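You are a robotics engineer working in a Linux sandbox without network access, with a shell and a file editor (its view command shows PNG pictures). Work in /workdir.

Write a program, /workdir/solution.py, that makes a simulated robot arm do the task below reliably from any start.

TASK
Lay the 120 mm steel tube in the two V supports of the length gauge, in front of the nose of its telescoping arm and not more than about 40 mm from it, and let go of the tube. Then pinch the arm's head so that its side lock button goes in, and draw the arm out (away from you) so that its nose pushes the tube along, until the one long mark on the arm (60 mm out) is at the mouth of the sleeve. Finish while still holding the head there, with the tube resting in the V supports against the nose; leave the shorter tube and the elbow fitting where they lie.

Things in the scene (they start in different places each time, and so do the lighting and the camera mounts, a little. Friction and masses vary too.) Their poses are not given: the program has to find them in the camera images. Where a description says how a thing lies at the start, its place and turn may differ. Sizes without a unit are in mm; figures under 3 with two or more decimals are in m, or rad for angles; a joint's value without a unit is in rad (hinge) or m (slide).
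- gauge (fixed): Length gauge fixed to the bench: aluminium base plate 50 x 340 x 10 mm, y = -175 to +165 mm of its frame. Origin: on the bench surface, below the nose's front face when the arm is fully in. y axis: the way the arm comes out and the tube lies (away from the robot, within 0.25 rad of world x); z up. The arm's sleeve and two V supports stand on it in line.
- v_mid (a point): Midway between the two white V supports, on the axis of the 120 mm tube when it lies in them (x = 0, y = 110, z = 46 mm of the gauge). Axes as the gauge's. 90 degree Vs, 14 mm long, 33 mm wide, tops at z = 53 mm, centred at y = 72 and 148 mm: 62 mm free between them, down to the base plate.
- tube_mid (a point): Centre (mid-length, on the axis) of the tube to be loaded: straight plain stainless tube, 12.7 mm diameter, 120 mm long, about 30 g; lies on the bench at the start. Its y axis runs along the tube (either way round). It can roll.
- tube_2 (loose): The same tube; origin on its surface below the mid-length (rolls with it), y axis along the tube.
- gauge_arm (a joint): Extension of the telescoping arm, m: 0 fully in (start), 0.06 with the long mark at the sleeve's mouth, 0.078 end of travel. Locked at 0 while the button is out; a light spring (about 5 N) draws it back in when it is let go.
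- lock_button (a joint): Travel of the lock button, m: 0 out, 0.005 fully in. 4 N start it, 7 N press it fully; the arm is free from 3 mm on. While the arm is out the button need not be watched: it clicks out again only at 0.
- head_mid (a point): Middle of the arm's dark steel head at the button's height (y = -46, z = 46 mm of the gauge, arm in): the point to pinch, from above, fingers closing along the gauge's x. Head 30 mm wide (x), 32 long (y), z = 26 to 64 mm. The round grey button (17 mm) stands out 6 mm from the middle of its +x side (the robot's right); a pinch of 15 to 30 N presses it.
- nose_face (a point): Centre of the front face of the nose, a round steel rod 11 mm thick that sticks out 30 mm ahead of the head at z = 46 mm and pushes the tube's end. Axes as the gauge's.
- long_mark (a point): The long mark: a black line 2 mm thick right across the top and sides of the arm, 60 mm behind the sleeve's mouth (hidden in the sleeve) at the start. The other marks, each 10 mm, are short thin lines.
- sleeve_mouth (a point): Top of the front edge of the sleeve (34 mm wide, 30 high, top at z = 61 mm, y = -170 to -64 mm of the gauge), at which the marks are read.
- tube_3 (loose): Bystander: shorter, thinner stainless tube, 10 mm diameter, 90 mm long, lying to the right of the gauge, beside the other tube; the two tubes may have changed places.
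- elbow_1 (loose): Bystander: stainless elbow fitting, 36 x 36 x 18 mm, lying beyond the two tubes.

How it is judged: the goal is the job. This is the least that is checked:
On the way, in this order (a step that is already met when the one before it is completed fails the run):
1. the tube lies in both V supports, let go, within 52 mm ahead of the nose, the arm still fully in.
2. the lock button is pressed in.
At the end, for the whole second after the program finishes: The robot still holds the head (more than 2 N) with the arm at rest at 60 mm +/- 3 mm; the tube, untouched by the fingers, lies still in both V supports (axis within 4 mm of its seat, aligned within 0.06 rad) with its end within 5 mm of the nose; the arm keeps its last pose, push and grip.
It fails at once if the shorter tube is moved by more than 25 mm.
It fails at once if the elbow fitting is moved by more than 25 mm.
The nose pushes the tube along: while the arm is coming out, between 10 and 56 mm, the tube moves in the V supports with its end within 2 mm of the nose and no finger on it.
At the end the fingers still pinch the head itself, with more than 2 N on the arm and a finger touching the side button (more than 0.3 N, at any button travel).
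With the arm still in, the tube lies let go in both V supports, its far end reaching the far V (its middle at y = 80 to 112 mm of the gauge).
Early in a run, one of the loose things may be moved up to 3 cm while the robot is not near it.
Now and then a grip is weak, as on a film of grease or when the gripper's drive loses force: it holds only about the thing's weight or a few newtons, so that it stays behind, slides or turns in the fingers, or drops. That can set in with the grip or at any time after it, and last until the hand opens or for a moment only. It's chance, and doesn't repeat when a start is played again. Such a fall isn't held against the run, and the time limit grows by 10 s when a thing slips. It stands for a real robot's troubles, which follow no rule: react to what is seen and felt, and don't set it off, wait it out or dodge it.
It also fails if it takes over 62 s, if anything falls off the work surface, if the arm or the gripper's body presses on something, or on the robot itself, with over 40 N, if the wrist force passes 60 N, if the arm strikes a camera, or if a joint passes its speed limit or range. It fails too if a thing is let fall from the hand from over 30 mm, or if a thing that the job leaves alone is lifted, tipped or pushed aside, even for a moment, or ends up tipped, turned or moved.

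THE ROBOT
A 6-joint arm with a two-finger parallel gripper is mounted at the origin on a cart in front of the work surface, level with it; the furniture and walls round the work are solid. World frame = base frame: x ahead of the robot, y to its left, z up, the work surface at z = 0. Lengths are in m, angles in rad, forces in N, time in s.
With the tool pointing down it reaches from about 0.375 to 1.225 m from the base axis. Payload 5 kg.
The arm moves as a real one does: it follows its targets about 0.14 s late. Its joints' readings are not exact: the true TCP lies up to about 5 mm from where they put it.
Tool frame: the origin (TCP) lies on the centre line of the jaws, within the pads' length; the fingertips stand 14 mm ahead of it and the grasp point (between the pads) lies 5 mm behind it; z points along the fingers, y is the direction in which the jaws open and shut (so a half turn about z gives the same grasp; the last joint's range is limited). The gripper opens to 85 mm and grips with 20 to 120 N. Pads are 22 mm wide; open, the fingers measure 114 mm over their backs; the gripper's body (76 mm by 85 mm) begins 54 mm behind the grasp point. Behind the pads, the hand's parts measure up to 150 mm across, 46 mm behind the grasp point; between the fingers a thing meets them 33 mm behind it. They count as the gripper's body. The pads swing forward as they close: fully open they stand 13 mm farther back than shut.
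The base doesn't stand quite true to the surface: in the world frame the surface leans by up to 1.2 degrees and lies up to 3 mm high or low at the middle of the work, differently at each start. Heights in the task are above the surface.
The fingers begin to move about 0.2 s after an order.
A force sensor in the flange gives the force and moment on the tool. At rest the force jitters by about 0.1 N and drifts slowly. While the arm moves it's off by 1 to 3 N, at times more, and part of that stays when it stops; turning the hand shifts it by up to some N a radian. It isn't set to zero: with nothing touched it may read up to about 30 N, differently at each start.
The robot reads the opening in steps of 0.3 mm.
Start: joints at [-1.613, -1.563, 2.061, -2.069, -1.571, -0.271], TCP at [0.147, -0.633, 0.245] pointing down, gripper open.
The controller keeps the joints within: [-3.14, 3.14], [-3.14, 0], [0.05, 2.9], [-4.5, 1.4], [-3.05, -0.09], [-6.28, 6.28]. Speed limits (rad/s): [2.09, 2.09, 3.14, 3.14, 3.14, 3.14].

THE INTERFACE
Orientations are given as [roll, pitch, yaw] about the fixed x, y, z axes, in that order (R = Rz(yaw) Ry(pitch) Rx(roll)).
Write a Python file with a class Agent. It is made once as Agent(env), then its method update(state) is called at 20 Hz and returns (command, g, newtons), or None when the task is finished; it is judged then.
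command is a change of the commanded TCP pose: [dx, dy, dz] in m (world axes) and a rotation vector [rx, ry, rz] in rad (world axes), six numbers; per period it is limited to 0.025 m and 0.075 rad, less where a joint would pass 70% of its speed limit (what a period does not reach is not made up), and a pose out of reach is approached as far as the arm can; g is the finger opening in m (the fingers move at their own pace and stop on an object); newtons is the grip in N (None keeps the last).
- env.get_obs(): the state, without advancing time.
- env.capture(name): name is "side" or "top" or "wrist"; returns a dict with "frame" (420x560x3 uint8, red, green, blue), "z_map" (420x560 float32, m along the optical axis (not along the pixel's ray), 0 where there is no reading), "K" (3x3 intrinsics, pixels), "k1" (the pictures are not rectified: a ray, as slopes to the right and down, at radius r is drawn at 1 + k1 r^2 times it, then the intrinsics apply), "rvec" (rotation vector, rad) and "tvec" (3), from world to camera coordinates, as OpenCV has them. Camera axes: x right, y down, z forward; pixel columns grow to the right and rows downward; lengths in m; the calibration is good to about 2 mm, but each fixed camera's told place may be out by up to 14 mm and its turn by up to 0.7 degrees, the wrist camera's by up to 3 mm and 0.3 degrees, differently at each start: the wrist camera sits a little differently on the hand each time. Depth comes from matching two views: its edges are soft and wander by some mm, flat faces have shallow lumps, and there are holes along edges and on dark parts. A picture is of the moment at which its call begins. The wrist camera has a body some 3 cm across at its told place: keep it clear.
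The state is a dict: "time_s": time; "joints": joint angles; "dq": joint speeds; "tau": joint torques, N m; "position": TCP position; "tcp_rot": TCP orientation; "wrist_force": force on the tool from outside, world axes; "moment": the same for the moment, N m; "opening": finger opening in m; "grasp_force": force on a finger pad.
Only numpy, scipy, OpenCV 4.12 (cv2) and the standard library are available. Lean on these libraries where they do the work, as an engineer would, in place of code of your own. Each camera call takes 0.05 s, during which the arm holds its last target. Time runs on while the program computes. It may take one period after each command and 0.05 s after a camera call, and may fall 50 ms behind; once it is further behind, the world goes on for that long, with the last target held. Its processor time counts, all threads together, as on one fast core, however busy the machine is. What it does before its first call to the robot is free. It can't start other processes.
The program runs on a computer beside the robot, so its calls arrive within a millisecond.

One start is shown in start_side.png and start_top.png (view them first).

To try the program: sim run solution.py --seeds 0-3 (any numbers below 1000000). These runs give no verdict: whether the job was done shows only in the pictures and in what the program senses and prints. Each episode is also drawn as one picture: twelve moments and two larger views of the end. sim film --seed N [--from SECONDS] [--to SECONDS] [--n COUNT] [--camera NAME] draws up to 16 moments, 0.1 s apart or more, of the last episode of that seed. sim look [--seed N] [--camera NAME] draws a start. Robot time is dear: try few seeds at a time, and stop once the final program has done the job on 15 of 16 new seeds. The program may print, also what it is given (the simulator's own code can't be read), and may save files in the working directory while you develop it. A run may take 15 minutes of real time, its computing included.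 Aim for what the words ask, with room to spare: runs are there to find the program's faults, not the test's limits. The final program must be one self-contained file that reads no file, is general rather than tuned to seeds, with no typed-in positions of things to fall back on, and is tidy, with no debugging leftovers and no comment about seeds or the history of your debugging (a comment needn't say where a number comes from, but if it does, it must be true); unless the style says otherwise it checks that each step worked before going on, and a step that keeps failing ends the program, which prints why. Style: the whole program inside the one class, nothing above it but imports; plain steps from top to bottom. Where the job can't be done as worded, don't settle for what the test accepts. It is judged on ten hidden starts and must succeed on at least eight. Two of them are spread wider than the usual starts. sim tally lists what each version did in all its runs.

View /workdir/start_side.png

View /workdir/start_top.png

```bash
cd /workdir; ls -la; sim --help; sim run --help; nproc; python3 -c "import matplotlib; print(1)"
```

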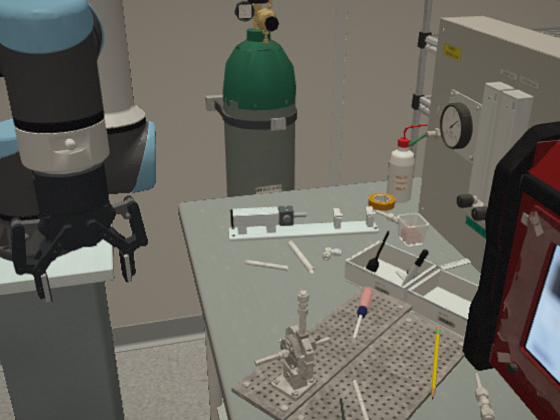

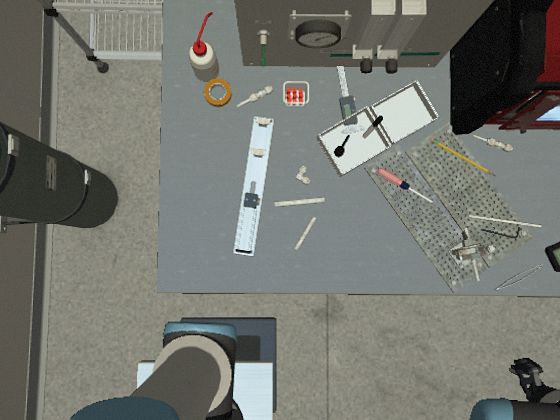

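```text
total 736
drwxr-xr-x  3 agent agent   4096 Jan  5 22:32 .
drwxr-xr-x 23 root  root    4096 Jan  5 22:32 ..
drwxr-xr-x  2 agent agent   4096 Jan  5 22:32 pics
-rw-r--r--  1 agent agent 332345 Jan  1  1970 start_side.png
-rw-r--r--  1 agent agent 403579 Jan  1  1970 start_top.png
usage: sim [-h] {run,look,film,tally} ...

positional arguments:
  {run,look,film,tally}

options:
  -h, --help            show this help message and exit
usage: sim run [-h] [--seeds SEEDS] [--film] program

positional arguments:
  program

options:
  -h, --help     show this help message and exit
  --seeds SEEDS
  --film
4
Traceback (most recent call last):
  File "<string>", line 1, in <module>
    import matplotlib; print(1)
    ^^^^^^^^^^^^^^^^^
ModuleNotFoundError: No module named 'matplotlib'
```

```bash
cd /workdir; sim look --help; for s in 1 2 3 4 5 6; do sim look --seed $s --camera top; done; ls pics; python3 -c "import cv2,scipy,numpy;print(cv2.__version__,scipy.__version__,numpy.__version__)"
cat > dump.py <<'E'
import numpy as np, pickle, time
class Agent:
    def __init__(s, env): s.env=env
    def update(s, st):
        d={n:s.env.capture(n) for n in ("top","side","wrist")}
        d['st']=st
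        print(st)
        for n in ("top","side","wrist"): print(n,{k:v for k,v in d[n].items() if k not in('frame','z_map')})
        pickle.dump(d,open('/workdir/d0_%.5f.pkl'%abs(d['top']['tvec'][0]),'wb'))
        return None
E
sim run dump.py --seeds 0-1
```

```text
usage: sim look [-h] [--seed SEED] [--camera CAMERA]

options:
  -h, --help       show this help message and exit
  --seed SEED
  --camera CAMERA
picture: /workdir/pics/look_1.png
picture: /workdir/pics/look_2.png
picture: /workdir/pics/look_3.png
picture: /workdir/pics/look_4.png
picture: /workdir/pics/look_5.png
picture: /workdir/pics/look_6.png
look_1.png
look_2.png
look_3.png
look_4.png
look_5.png
look_6.png
4.12.0 1.16.1 2.3.5
seed 0: ran (1.45 s)
  peaks (forces smoothed over 0.04 s; joint_speed as a share of its limit): {'wrist_N': 0.03, 'joint_speed': 0.0}
  printed:
    {'time_s': 0.0, 'joints': array([-1.61300542, -1.56330283,  2.06121032, -2.06879798, -1.57079966,
           -0.27101414]), 'dq': array([ 0.00016836, -0.00040022, -0.0006135 , -0.00033865, -0.00096435,
            0.00014859]), 'tau': array([-3.13456433e-01, -4.16771006e+01, -4.17597043e+01, -4.14818691e+00,
            4.04978556e-03,  1.96601056e-03]), 'position': array([ 0.14741679, -0.63307517,  0.24534126]), 'tcp_rot': array([ 3.14156424e+00, -8.98407839e-05, -1.34199128e+00]), 'wrist_force': array([  8.3655232 ,  16.16653966, -27.08456688]), 'moment': array([ 0.5678051 , -0.02374133,  0.16171993]), 'grasp_force': 0.0, 'opening': 0.08536500000000001}
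    top {'K': array([[576.50305818,   0.        , 275.08247366],
           [  0.        , 576.50305818, 206.34807749],
           [  0.        ,   0.        ,   1.        ]]), 'k1': 0.07928123495081615, 'rvec': array([ 2.16567998, -2.17323491,  0.08951547]), 'tvec': array([-0.1466286 ,  0.54088669,  1.33908131])}
    side {'K': array([[614.86293928,   0.        , 287.84766327],
           [  0.        , 614.86293928, 212.91596041],
           [  0.        ,   0.        ,   1.        ]]), 'k1': 0.028594097604830816, 'rvec': array([ 2.00896246, -0.32339717,  0.15705857]), 'tvec': array([-0.53796828,  0.06923967,  1.3604216 ])}
    wrist {'K': array([[342.08361207,   0.        , 284.33045739],
           [  0.        , 342.08361207, 210.73604454],
           [  0.        ,   0.        ,   1.        ]]), 'k1': -0.009052592473235919, 'rvec': array([-0.34819044,  3.04139017,  0.50839161]), 'tvec': array([0.02075957, 0.57364052, 0.59232959])}
seed 1: ran (1.45 s)
  peaks (forces smoothed over 0.04 s; joint_speed as a share of its limit): {'wrist_N': 0.05, 'joint_speed': 0.0}
  printed:
    {'time_s': 0.0, 'joints': array([-1.61299882, -1.56329677,  2.06120111, -2.06880463, -1.57079782,
           -0.27099678]), 'dq': array([-6.08294620e-06,  1.24579841e-04, -6.09166733e-04, -2.04773515e-04,
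            9.11289185e-04,  5.68898724e-04]), 'tau': array([ 7.88694057e-01, -4.26446645e+01, -4.14660567e+01, -4.12087278e+00,
            4.17221500e-02,  4.57316661e-03]), 'position': array([ 0.14742117, -0.63308149,  0.24534399]), 'tcp_rot': array([ 3.14156339e+00, -9.97742599e-05, -1.34200204e+00]), 'wrist_force': array([  2.43177877, -15.34928832,  -6.98242891]), 'moment': array([ 0.0434832 , -0.01621999,  0.05808398]), 'grasp_force': 0.0, 'opening': 0.08536500000000001}
    top {'K': array([[576.50305818,   0.        , 275.08247366],
           [  0.        , 576.50305818, 206.34807749],
           [  0.        ,   0.        ,   1.        ]]), 'k1': 0.07928123495081615, 'rvec': array([ 2.17501244, -2.21659601,  0.05947927]), 'tvec': array([-0.14632773,  0.50049904,  1.34515187])}
    side {'K': array([[614.86293928,   0.        , 287.84766327],
           [  0.        , 614.86293928, 212.91596041],
           [  0.        ,   0.        ,   1.        ]]), 'k1': 0.028594097604830816, 'rvec': array([ 2.06369425, -0.31639737,  0.14590901]), 'tvec': array([-0.54903077,  0.03712148,  1.36965141])}
    wrist {'K': array([[342.08361207,   0.        , 284.33045739],
           [  0.        , 342.08361207, 210.73604454],
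           [  0.        ,   0.        ,   1.        ]]), 'k1': -0.009052592473235919, 'rvec': array([-0.34819032,  3.04139003,  0.50839151]), 'tvec': array([0.02076067, 0.57364108, 0.59232795])}
2 run
```

```bash
cd /workdir; for s in 7 8 9 10 11 12; do sim look --seed $s --camera top >/dev/null; done; python3 -c "
import cv2,numpy as np,glob,pickle
from scipy.spatial.transform import Rotation as R
im=[cv2.imread(f'pics/look_{i}.png') for i in range(1,13)];print(im[0].shape)
im=[cv2.resize(i,(560,420)) for i in im]
cv2.imwrite('m.png',np.vstack([np.hstack(im[i:i+3]) for i in (0,3,6,9)]))
for f in glob.glob('d0_*'):
  d=pickle.load(open(f,'rb'));st=d['st'];rows=[]
  for n in ('top','side','wrist'):
    c=d[n];Rc=cv2.Rodrigues(c['rvec'])[0];p=-Rc.T@c['tvec'];print(n,p)
    z=c['z_map'];v,u=np.mgrid[:420,:560];K=c['K']
    x=(u-K[0,2])/K[0,0];y=(v-K[1,2])/K[1,1];s=1+c['k1']*(x*x+y*y);s=1+c['k1']*(x*x+y*y)/s/s
    P=np.dstack([x/s*z,y/s*z,z])@Rc+p
    h=cv2.applyColorMap(np.clip((P[...,2]+.02)/.1*255,0,255).astype('u1'),cv2.COLORMAP_TURBO);h[z==0]=0
    rows.append(np.hstack([c['frame'][...,::-1],h]))
  Rt=R.from_euler('xyz',st['tcp_rot']).as_matrix();print(Rt.T@(p-st['position']),Rt.T@Rc.T)
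cv2.imwrite('m2.png',np.vstack(rows))
"
```

View /workdir/m.png

View /workdir/m2.png

```text
(420, 560, 3)
top [ 0.41470001 -0.16167851  1.381695  ]
side [ 0.18272874 -1.29978276  0.64971218]
wrist [ 0.18679354 -0.71132001  0.37347125]
[ 0.08514833 -0.02059987 -0.12812292] [[-6.81866355e-04 -9.45573118e-01 -3.25408995e-01]
 [ 9.99999402e-01 -9.22931934e-04  5.86442541e-04]
 [-8.54854655e-04 -3.25408401e-01  9.45573182e-01]]
top [ 0.42676956 -0.15247016  1.36965881]
side [ 0.2116935  -1.28756752  0.6900098 ]
wrist [ 0.18679464 -0.71131973  0.37346953]
[ 0.08514221 -0.02059898 -0.12811765] [[-6.71135535e-04 -9.45569904e-01 -3.25418355e-01]
 [ 9.99999410e-01 -9.12573653e-04  5.89293875e-04]
 [-8.54186770e-04 -3.25417767e-01  9.45569959e-01]]
```

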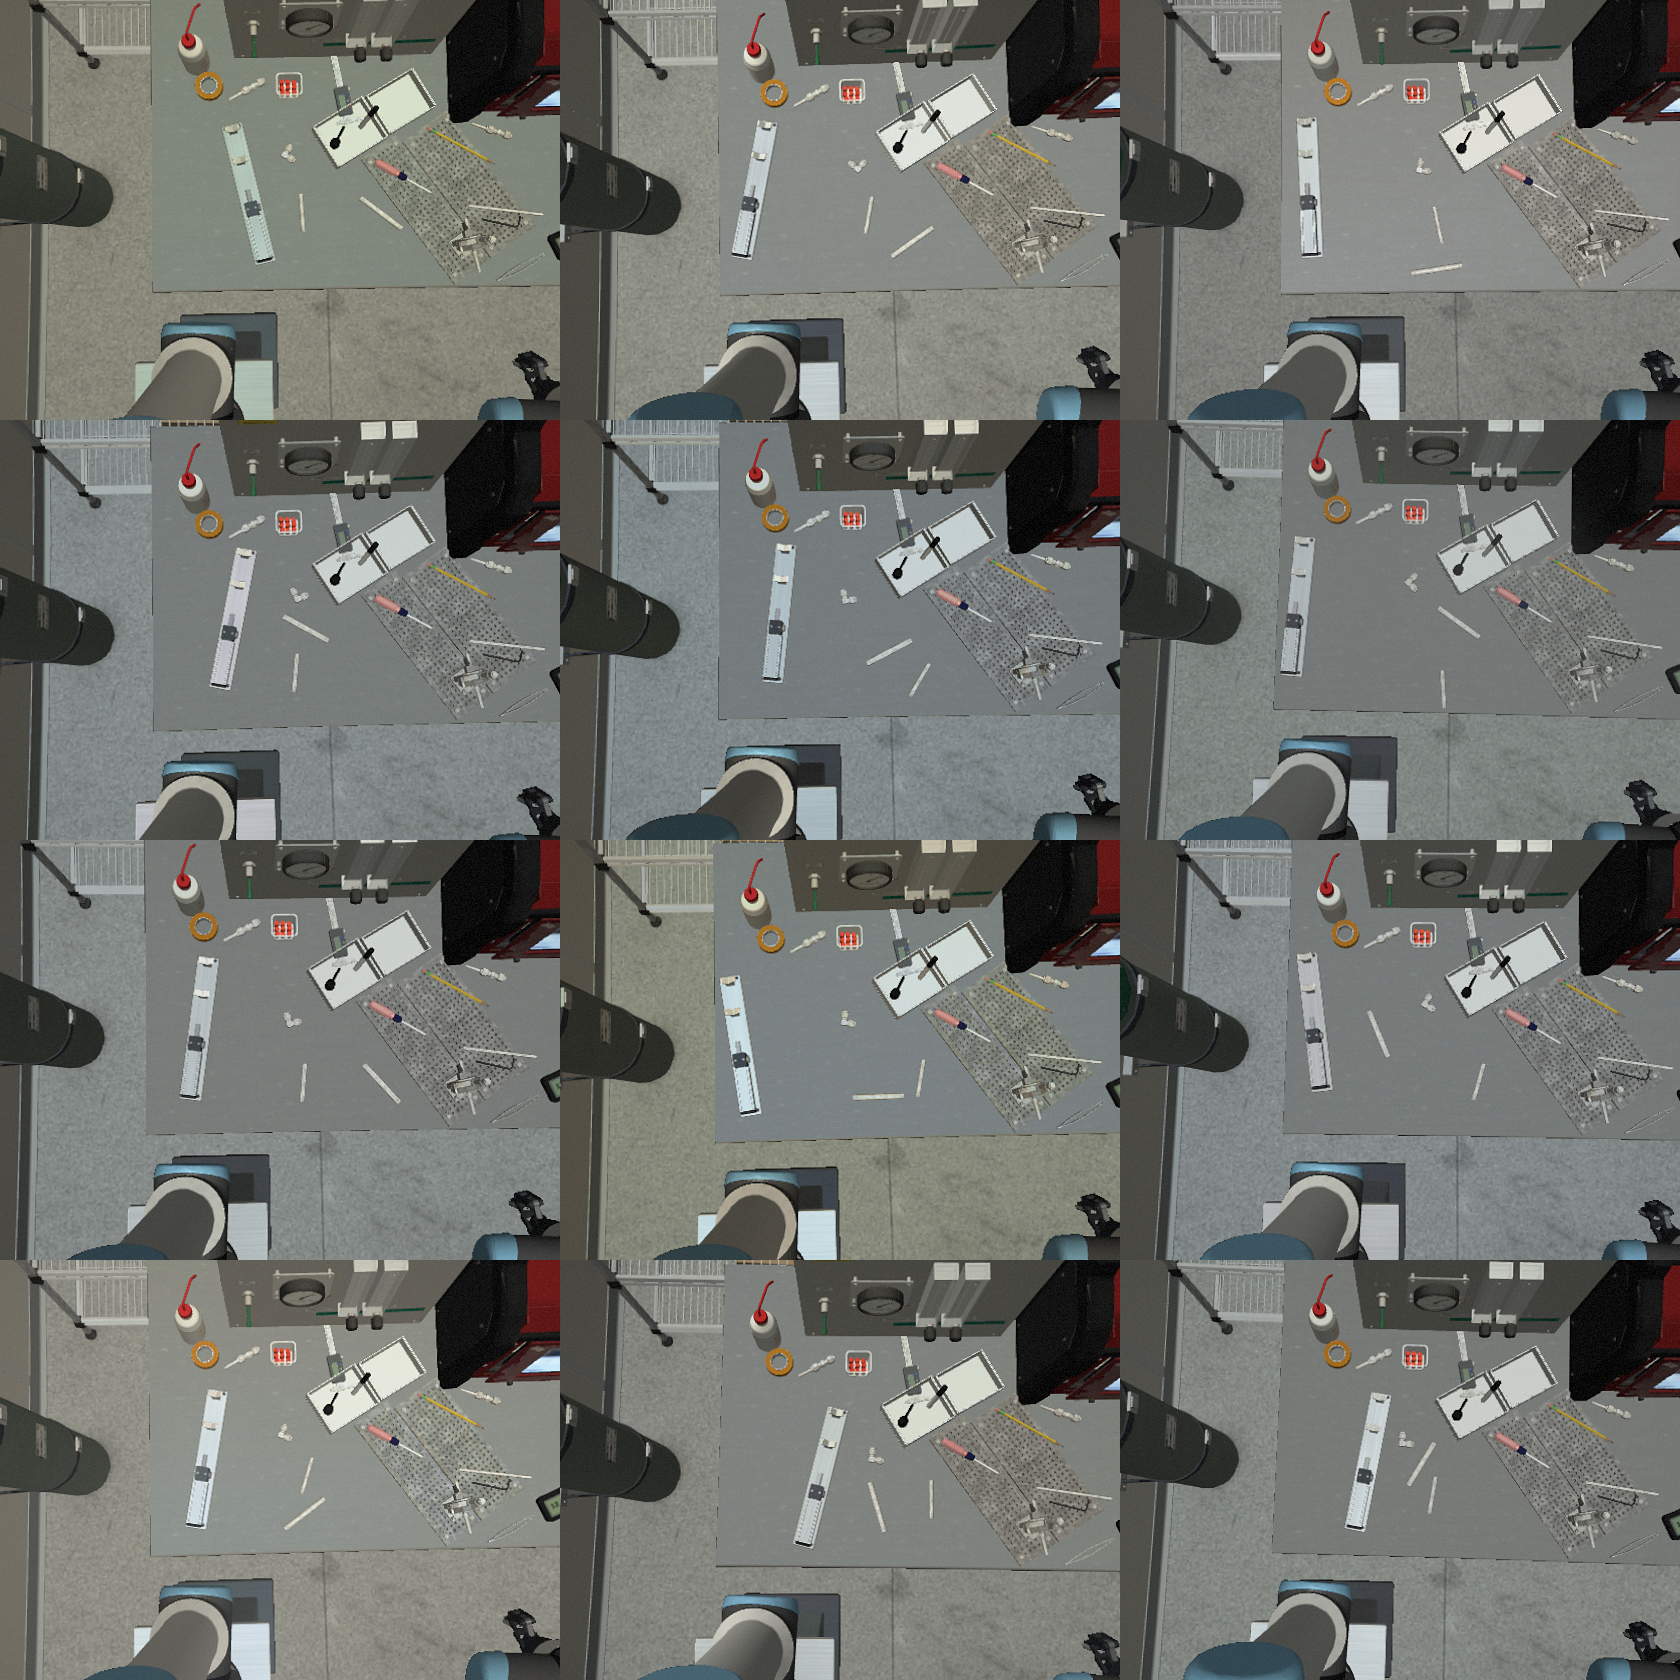

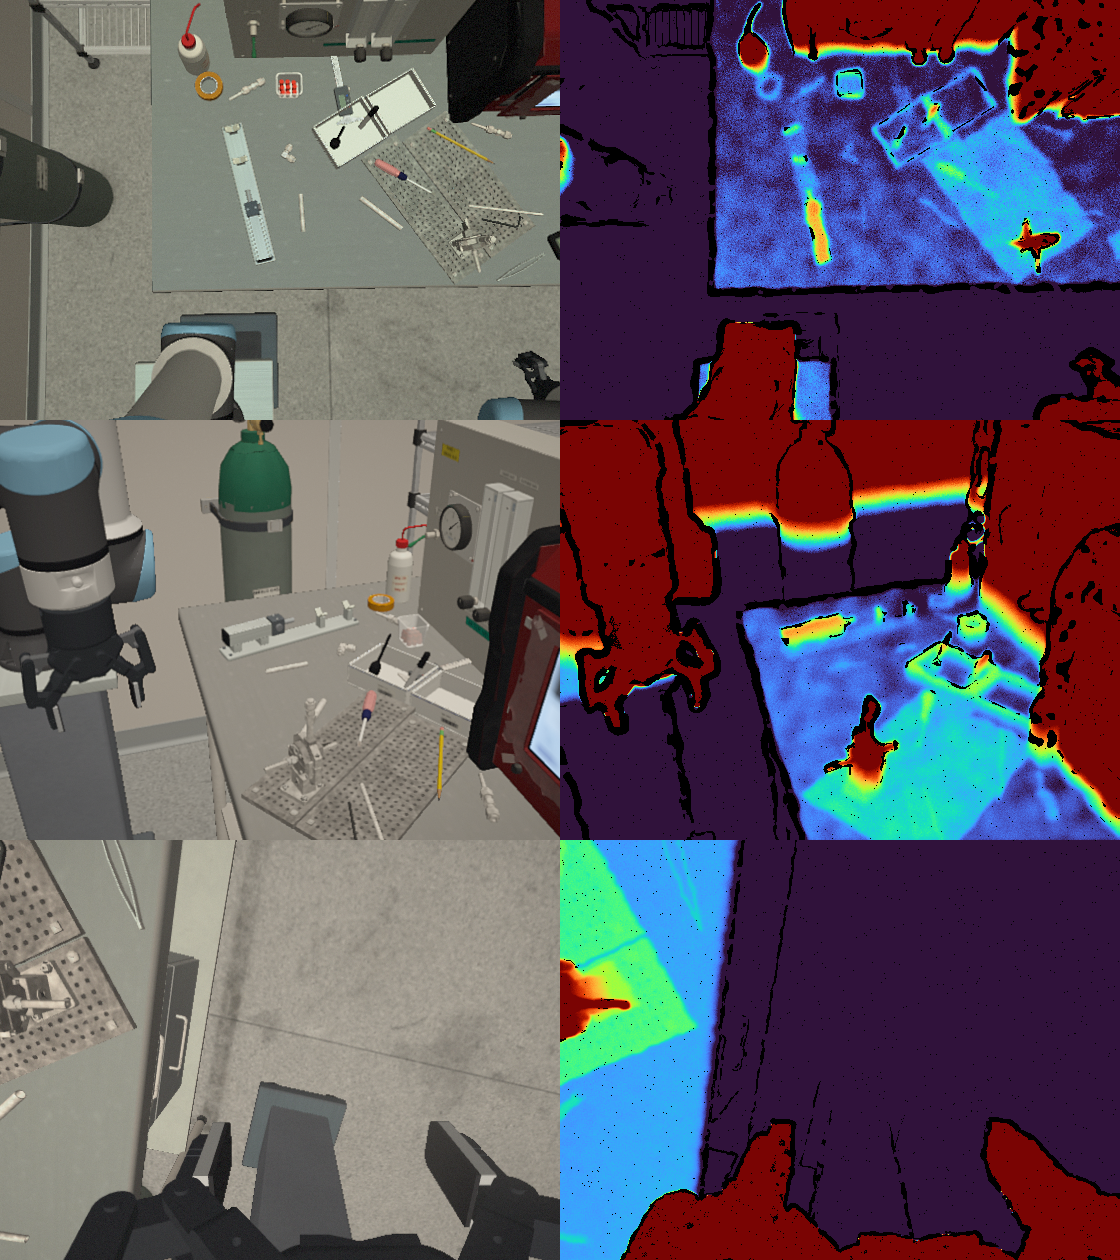

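```bash
cd /workdir; cat > dump.py <<'E'
import numpy as np, pickle, cv2
from scipy.spatial.transform import Rotation as R
class Agent:
    def __init__(s, env): s.env=env; s.g=s.run(); s.o=.085
    def update(s, st):
        s.st=st
        return next(s.g,None)
    def go(s,p,yaw,T):
        p=np.array(p);n=int(T*20);d=p-s.p;dy=yaw-s.y;l=0
        for i in range(1,n+1):
            t=i/n;f=t*t*(3-2*t)
            yield np.r_[d*(f-l),0,0,dy*(f-l)],s.o,30
            l=f
        s.p=p;s.y=yaw
        for i in range(12):
            yield np.zeros(6),s.o,30
            if i%3==2:print(i,((s.st['position']-p)*1000).round(2),s.st['wrist_force'].round(1),s.st['joints'].round(2))
    def px(s,c,u,v,z):
        Rc=cv2.Rodrigues(c['rvec'])[0];p=-Rc.T@c['tvec']
        r=Rc.T@np.r_[cv2.undistortPoints(np.array([[[u,v]]],float),c['K'],np.array([c['k1'],0,0,0])).ravel(),1]
        return p+r*(z-p[2])/r[2]
    def run(s):
        s.p=s.st['position'].copy();s.y=s.st['tcp_rot'][2]
        c=s.env.capture('top');out=[(c,s.st)]
        h=s.px(c,253,208,.064);v=s.px(c,233,128,.05);t=s.px(c,381,213,.006)
        print(h,v,t)
        d=v-h;d[2]=0;d/=np.linalg.norm(d);yaw=np.arctan2(d[1],d[0])-np.pi;h[2]=0
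        yield from s.go([.45,-.35,.25],-2.2,1.5)
        for y,z in((.1,.2),(.1,.13),(.16,.1),(.05,.1),(0,.1)):
            yield from s.go(h+d*y+[0,0,z],yaw,1.5);out.append((s.env.capture('wrist'),s.st))
        yield from s.go(h+d*.05+[0,0,.13],yaw+np.pi,3.3);out.append((s.env.capture('wrist'),s.st))
        e=s.px(c,361,197,.006)-t;yaw=np.arctan2(e[1],e[0])-np.pi
        yield from s.go(t+[0,0,.13],yaw,3);out.append((s.env.capture('wrist'),s.st))
        s.o=.04
        yield from s.go(t+[0,0,.06],yaw,1);out.append((s.env.capture('wrist'),s.st))
        s.o=.0
        yield from s.go(t+[0,0,.06],yaw,.5);out.append((s.env.capture('wrist'),s.st))
        pickle.dump(out,open('/workdir/w1.pkl','wb'))
E
sim run dump.py --seeds 1
cat > viz.py <<'E'
import cv2,numpy as np
def pair(c):
    Rc=cv2.Rodrigues(c['rvec'])[0];p=-Rc.T@c['tvec']
    z=c['z_map'];v,u=np.mgrid[:420,:560];K=c['K']
    x=(u-K[0,2])/K[0,0];y=(v-K[1,2])/K[1,1];s=1+c['k1']*(x*x+y*y);s=1+c['k1']*(x*x+y*y)/s/s
    P=np.dstack([x/s*z,y/s*z,z])@Rc+p
    h=cv2.applyColorMap(np.clip((P[...,2]+.015)/.09*255,0,255).astype('u1'),cv2.COLORMAP_TURBO);h[z==0]=0
    return np.hstack([c['frame'][...,::-1],h])
E
python3 -c "
from viz import *;import pickle
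o=pickle.load(open('w1.pkl','rb'))
cv2.imwrite('m.png',np.vstack([pair(c) for c,_ in o[1:5]]));cv2.imwrite('m2.png',np.vstack([pair(c) for c,_ in o[6:]]))"
```

View /workdir/m.png

View /workdir/m2.png

```text
seed 1: ran (24.6 s)
  peaks (forces smoothed over 0.04 s; joint_speed as a share of its limit): {'wrist_N': 1.35, 'joint_speed': 0.48}
  printed:
    [ 0.4921799  -0.10552833  0.064     ] [ 0.67827508 -0.06217809  0.05      ] [ 0.47755933 -0.40558038  0.006     ]
    2 [-1.25 -1.17 -0.  ] [ -1.7 -16.2  -7.2] [-0.97 -1.71  2.19 -2.05 -1.57  1.22]
    5 [-0.14 -0.12  0.  ] [ -1.9 -16.2  -6.7] [-0.97 -1.71  2.19 -2.05 -1.57  1.23]
    8 [-0.01 -0.01  0.  ] [ -1.9 -16.4  -6.9] [-0.97 -1.71  2.19 -2.05 -1.57  1.23]
    11 [-0.  0.  0.] [ -2.  -16.4  -7. ] [-0.97 -1.71  2.19 -2.05 -1.57  1.23]
    2 [-0.62 -1.1   0.17] [ -4.  -14.   -7.2] [-0.44 -1.61  2.2  -2.16 -1.57  2.47]
    5 [-0.08 -0.1   0.  ] [ -4.7 -14.5  -7.1] [-0.44 -1.61  2.2  -2.16 -1.57  2.48]
    8 [-0.02 -0.01 -0.  ] [ -4.9 -14.4  -7.2] [-0.44 -1.61  2.2  -2.16 -1.57  2.48]
    11 [-0.  0.  0.] [ -4.7 -14.4  -7.1] [-0.44 -1.61  2.2  -2.16 -1.57  2.48]
    2 [-0.05  0.01  0.24] [ -4.8 -13.9  -7. ] [-0.44 -1.52  2.27 -2.32 -1.57  2.48]
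    5 [-0.01 -0.    0.03] [ -4.8 -14.1  -6.5] [-0.44 -1.52  2.27 -2.32 -1.57  2.48]
    8 [-0.  0.  0.] [ -4.7 -14.   -6.6] [-0.44 -1.52  2.27 -2.32 -1.57  2.48]
    11 [ 0.01 -0.    0.  ] [ -4.8 -14.2  -6.6] [-0.44 -1.52  2.27 -2.32 -1.57  2.48]
    2 [-0.26 -0.06  0.1 ] [ -4.7 -14.3  -6.5] [-0.38 -1.39  2.19 -2.37 -1.57  2.54]
    5 [-0.04 -0.01  0.01] [ -4.7 -14.3  -6.7] [-0.38 -1.39  2.19 -2.37 -1.57  2.54]
    8 [-0.01  0.   -0.  ] [ -4.5 -14.2  -6.6] [-0.38 -1.39  2.19 -2.37 -1.57  2.54]
    11 [-0.01  0.   -0.  ] [ -4.6 -14.1  -6.5] [-0.38 -1.39  2.19 -2.37 -1.57  2.54]
    2 [0.44 0.12 0.  ] [ -4.  -14.3  -7.1] [-0.49 -1.55  2.37 -2.39 -1.57  2.42]
    5 [0.05 0.01 0.01] [ -3.8 -14.   -7.1] [-0.49 -1.55  2.37 -2.39 -1.57  2.42]
    8 [ 0.01 -0.    0.01] [ -3.7 -14.1  -7. ] [-0.49 -1.55  2.37 -2.39 -1.57  2.42]
    11 [ 0.  0. -0.] [ -3.8 -14.2  -6.9] [-0.49 -1.55  2.37 -2.39 -1.57  2.42]
    2 [0.21 0.05 0.  ] [ -4.1 -14.5  -6.8] [-0.56 -1.63  2.45 -2.39 -1.57  2.35]
    5 [0.03 0.   0.01] [ -4.1 -14.1  -6.6] [-0.56 -1.63  2.45 -2.39 -1.57  2.35]
    8 [ 0.    0.01 -0.  ] [ -4.2 -14.1  -6.5] [-0.56 -1.63  2.45 -2.39 -1.57  2.35]
    11 [-0.  0. -0.] [ -4.  -13.9  -6.5] [-0.56 -1.63  2.45 -2.39 -1.57  2.35]
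    2 [-0.04 -0.01 -0.03] [ 3.1 -8.5 -7.3] [-0.49 -1.6   2.35 -2.32 -1.57 -0.72]
    5 [-0.01  0.   -0.  ] [ 3.1 -8.5 -7.2] [-0.49 -1.6   2.35 -2.32 -1.57 -0.72]
    8 [0.   0.01 0.01] [ 3.2 -8.3 -7.1] [-0.49 -1.6   2.35 -2.32 -1.57 -0.72]
    11 [-0.01  0.   -0.  ] [ 3.  -8.4 -7.2] [-0.49 -1.6   2.35 -2.32 -1.57 -0.72]
    2 [ 0.07  0.32 -0.01] [ -1.8 -15.6  -7.1] [-0.99 -1.48  2.21 -2.3  -1.57  1.28]
    5 [0.   0.03 0.  ] [ -2.  -15.7  -7.2] [-0.99 -1.48  2.21 -2.3  -1.57  1.28]
    8 [-0.  0.  0.] [ -1.9 -15.6  -7.4] [-0.99 -1.48  2.21 -2.3  -1.57  1.29]
    11 [-0.   -0.01  0.  ] [ -1.7 -15.6  -7.3] [-0.99 -1.48  2.21 -2.3  -1.57  1.29]
    2 [-0.07  0.08  0.52] [ -1.8 -15.8  -6.7] [-0.99 -1.38  2.26 -2.45 -1.57  1.29]
    5 [-0.01  0.02  0.04] [ -1.8 -15.9  -6.5] [-0.99 -1.38  2.26 -2.45 -1.57  1.29]
    8 [-0.  0. -0.] [ -1.8 -15.9  -6.7] [-0.99 -1.38  2.26 -2.45 -1.57  1.29]
    11 [ 0.   -0.01  0.01] [ -1.8 -15.9  -6.6] [-0.99 -1.38  2.26 -2.45 -1.57  1.29]
    2 [ 0.    0.01 -0.01] [ -2.  -15.9  -6.6] [-0.99 -1.38  2.26 -2.45 -1.57  1.29]
    5 [0.   0.01 0.  ] [ -1.8 -15.8  -6.5] [-0.99 -1.38  2.26 -2.45 -1.57  1.29]
    8 [-0.    0.   -0.01] [ -1.9 -16.   -6.5] [-0.99 -1.38  2.26 -2.45 -1.57  1.29]
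    11 [ 0.   -0.01  0.01] [ -1.9 -16.1  -6.5] [-0.99 -1.38  2.26 -2.45 -1.57  1.29]
seed 1 drawn, picture: /workdir/pics/film_3_1.png
1 run
```

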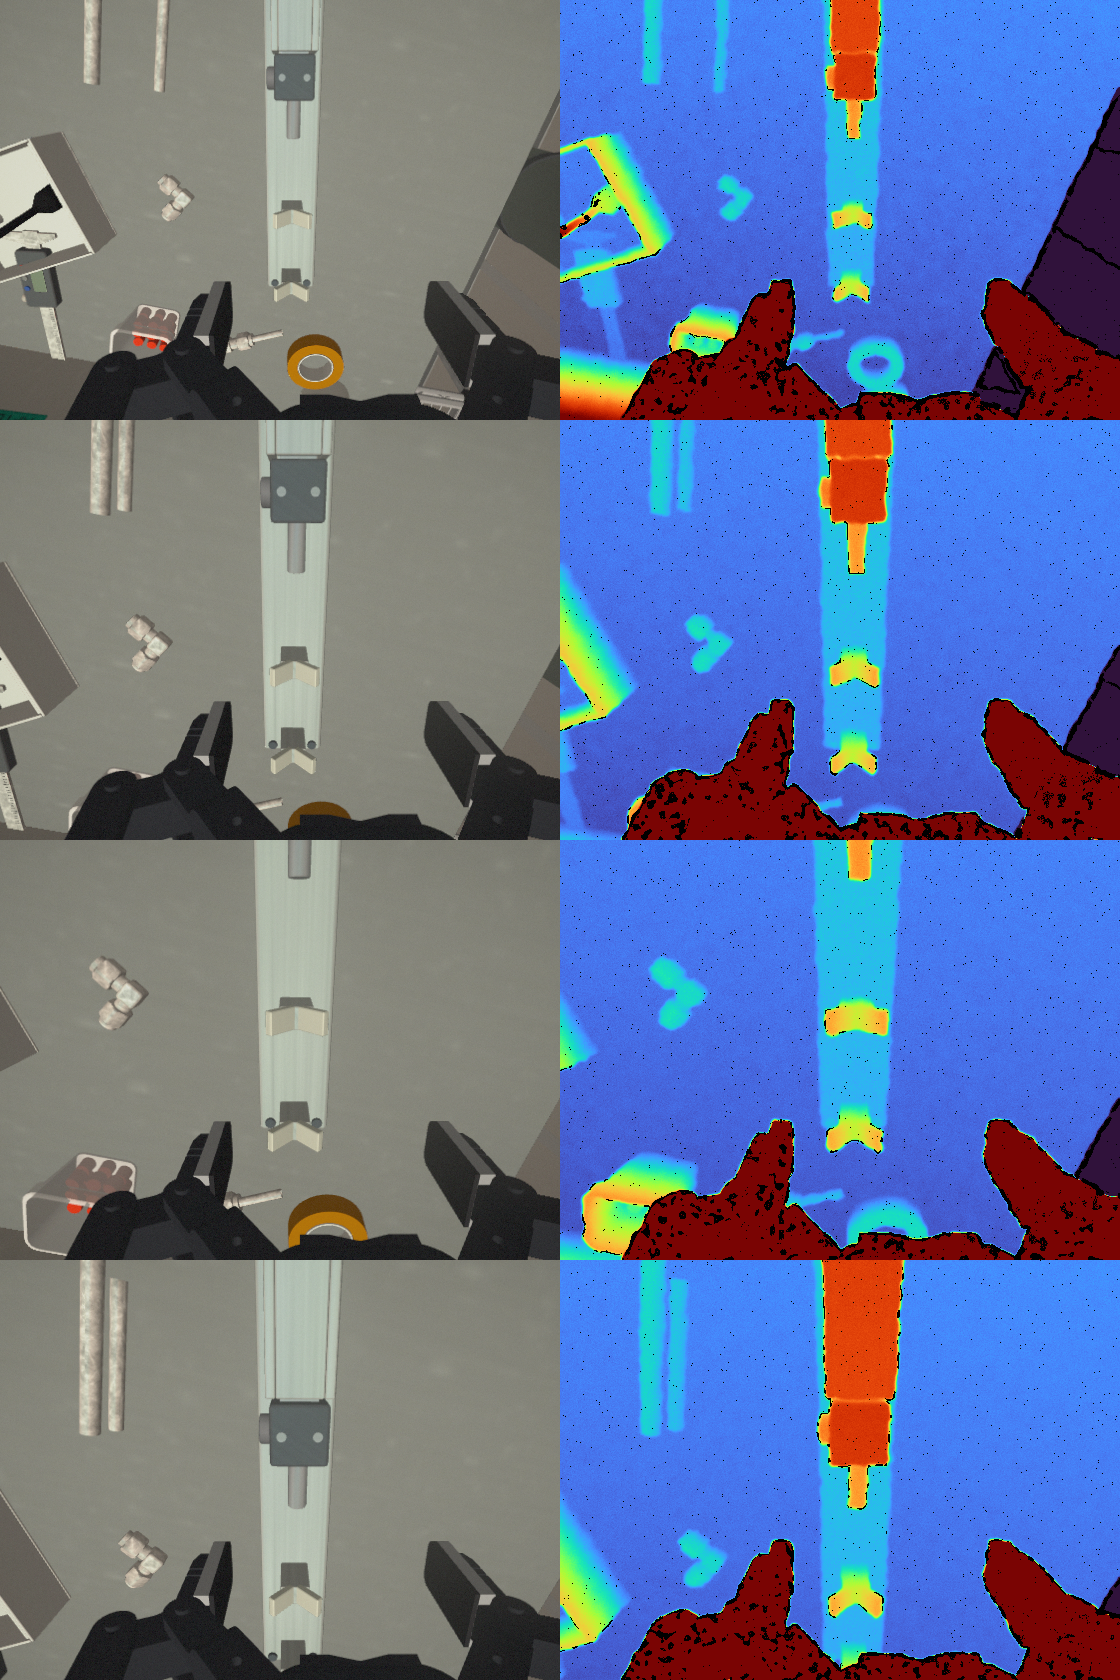

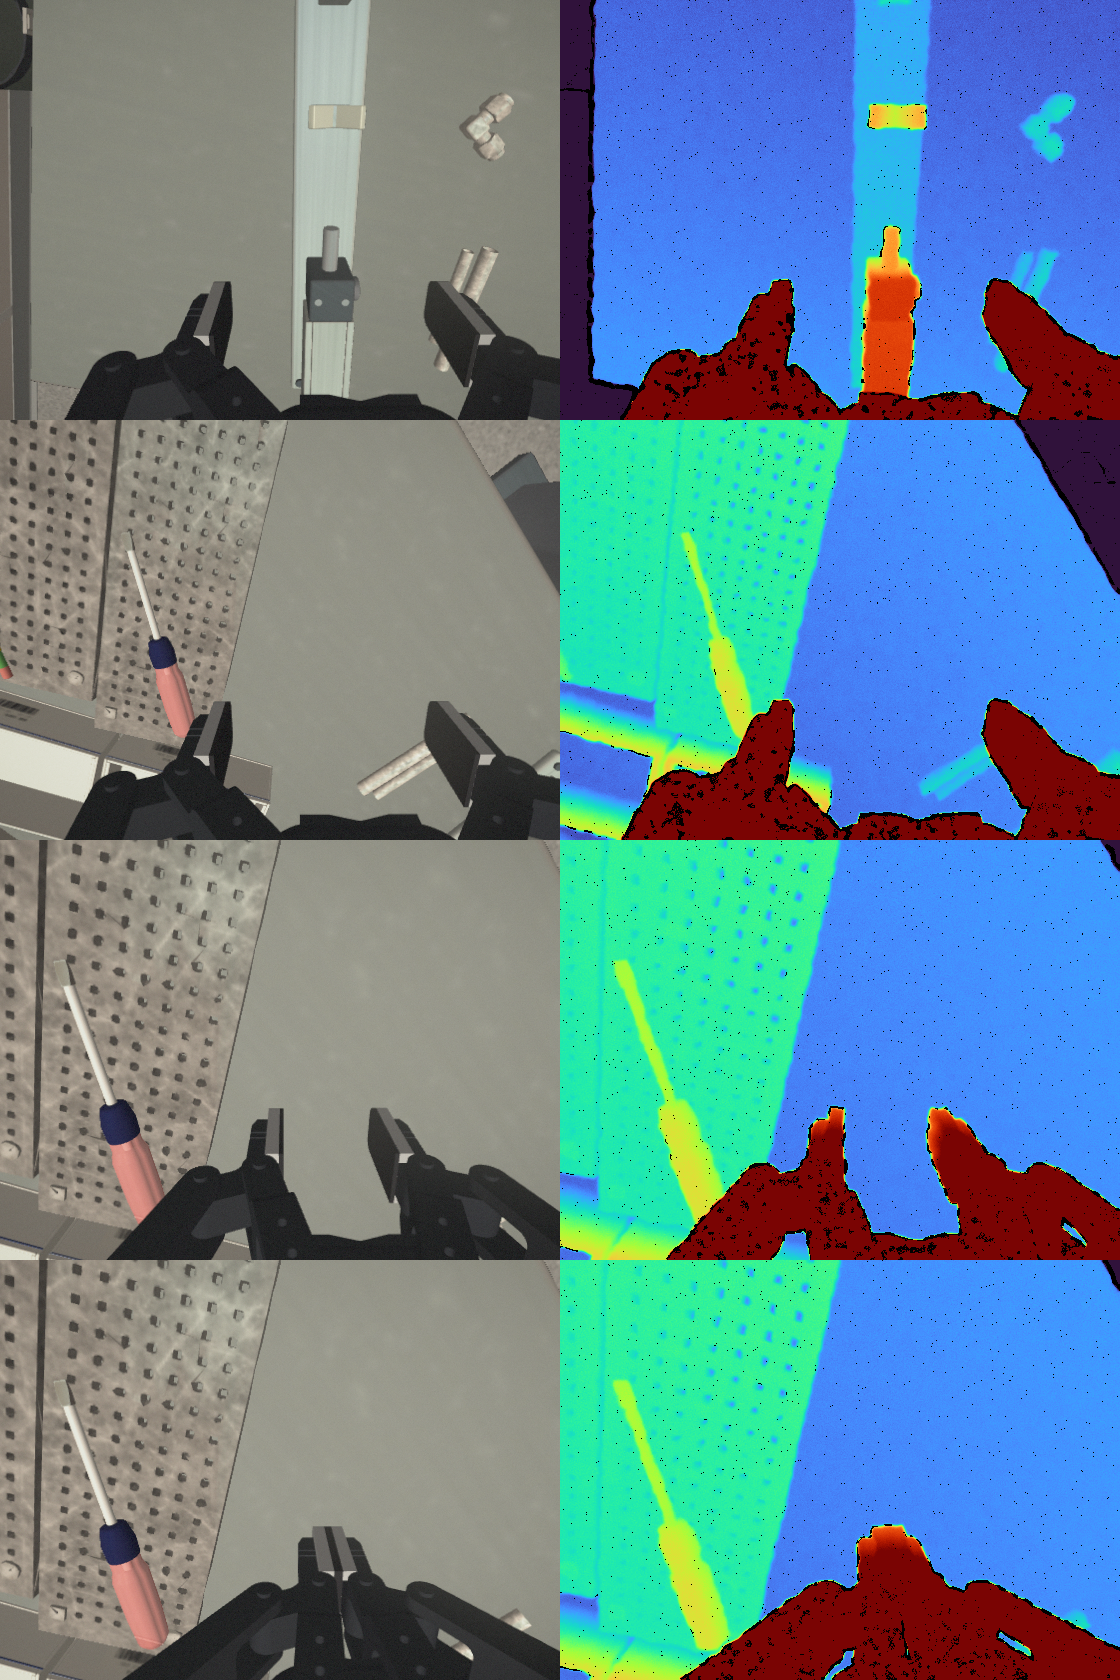

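```bash
cd /workdir; sim film --seed 1 --from 0 --to 15 --n 16 --camera top; ls pics
```

View /workdir/pics/film_3_1.png

```text
picture: /workdir/pics/part_0_1.png
film_3_1.png
look_1.png
look_10.png
look_11.png
look_12.png
look_2.png
look_3.png
look_4.png
look_5.png
look_6.png
look_7.png
look_8.png
look_9.png
part_0_1.png
```

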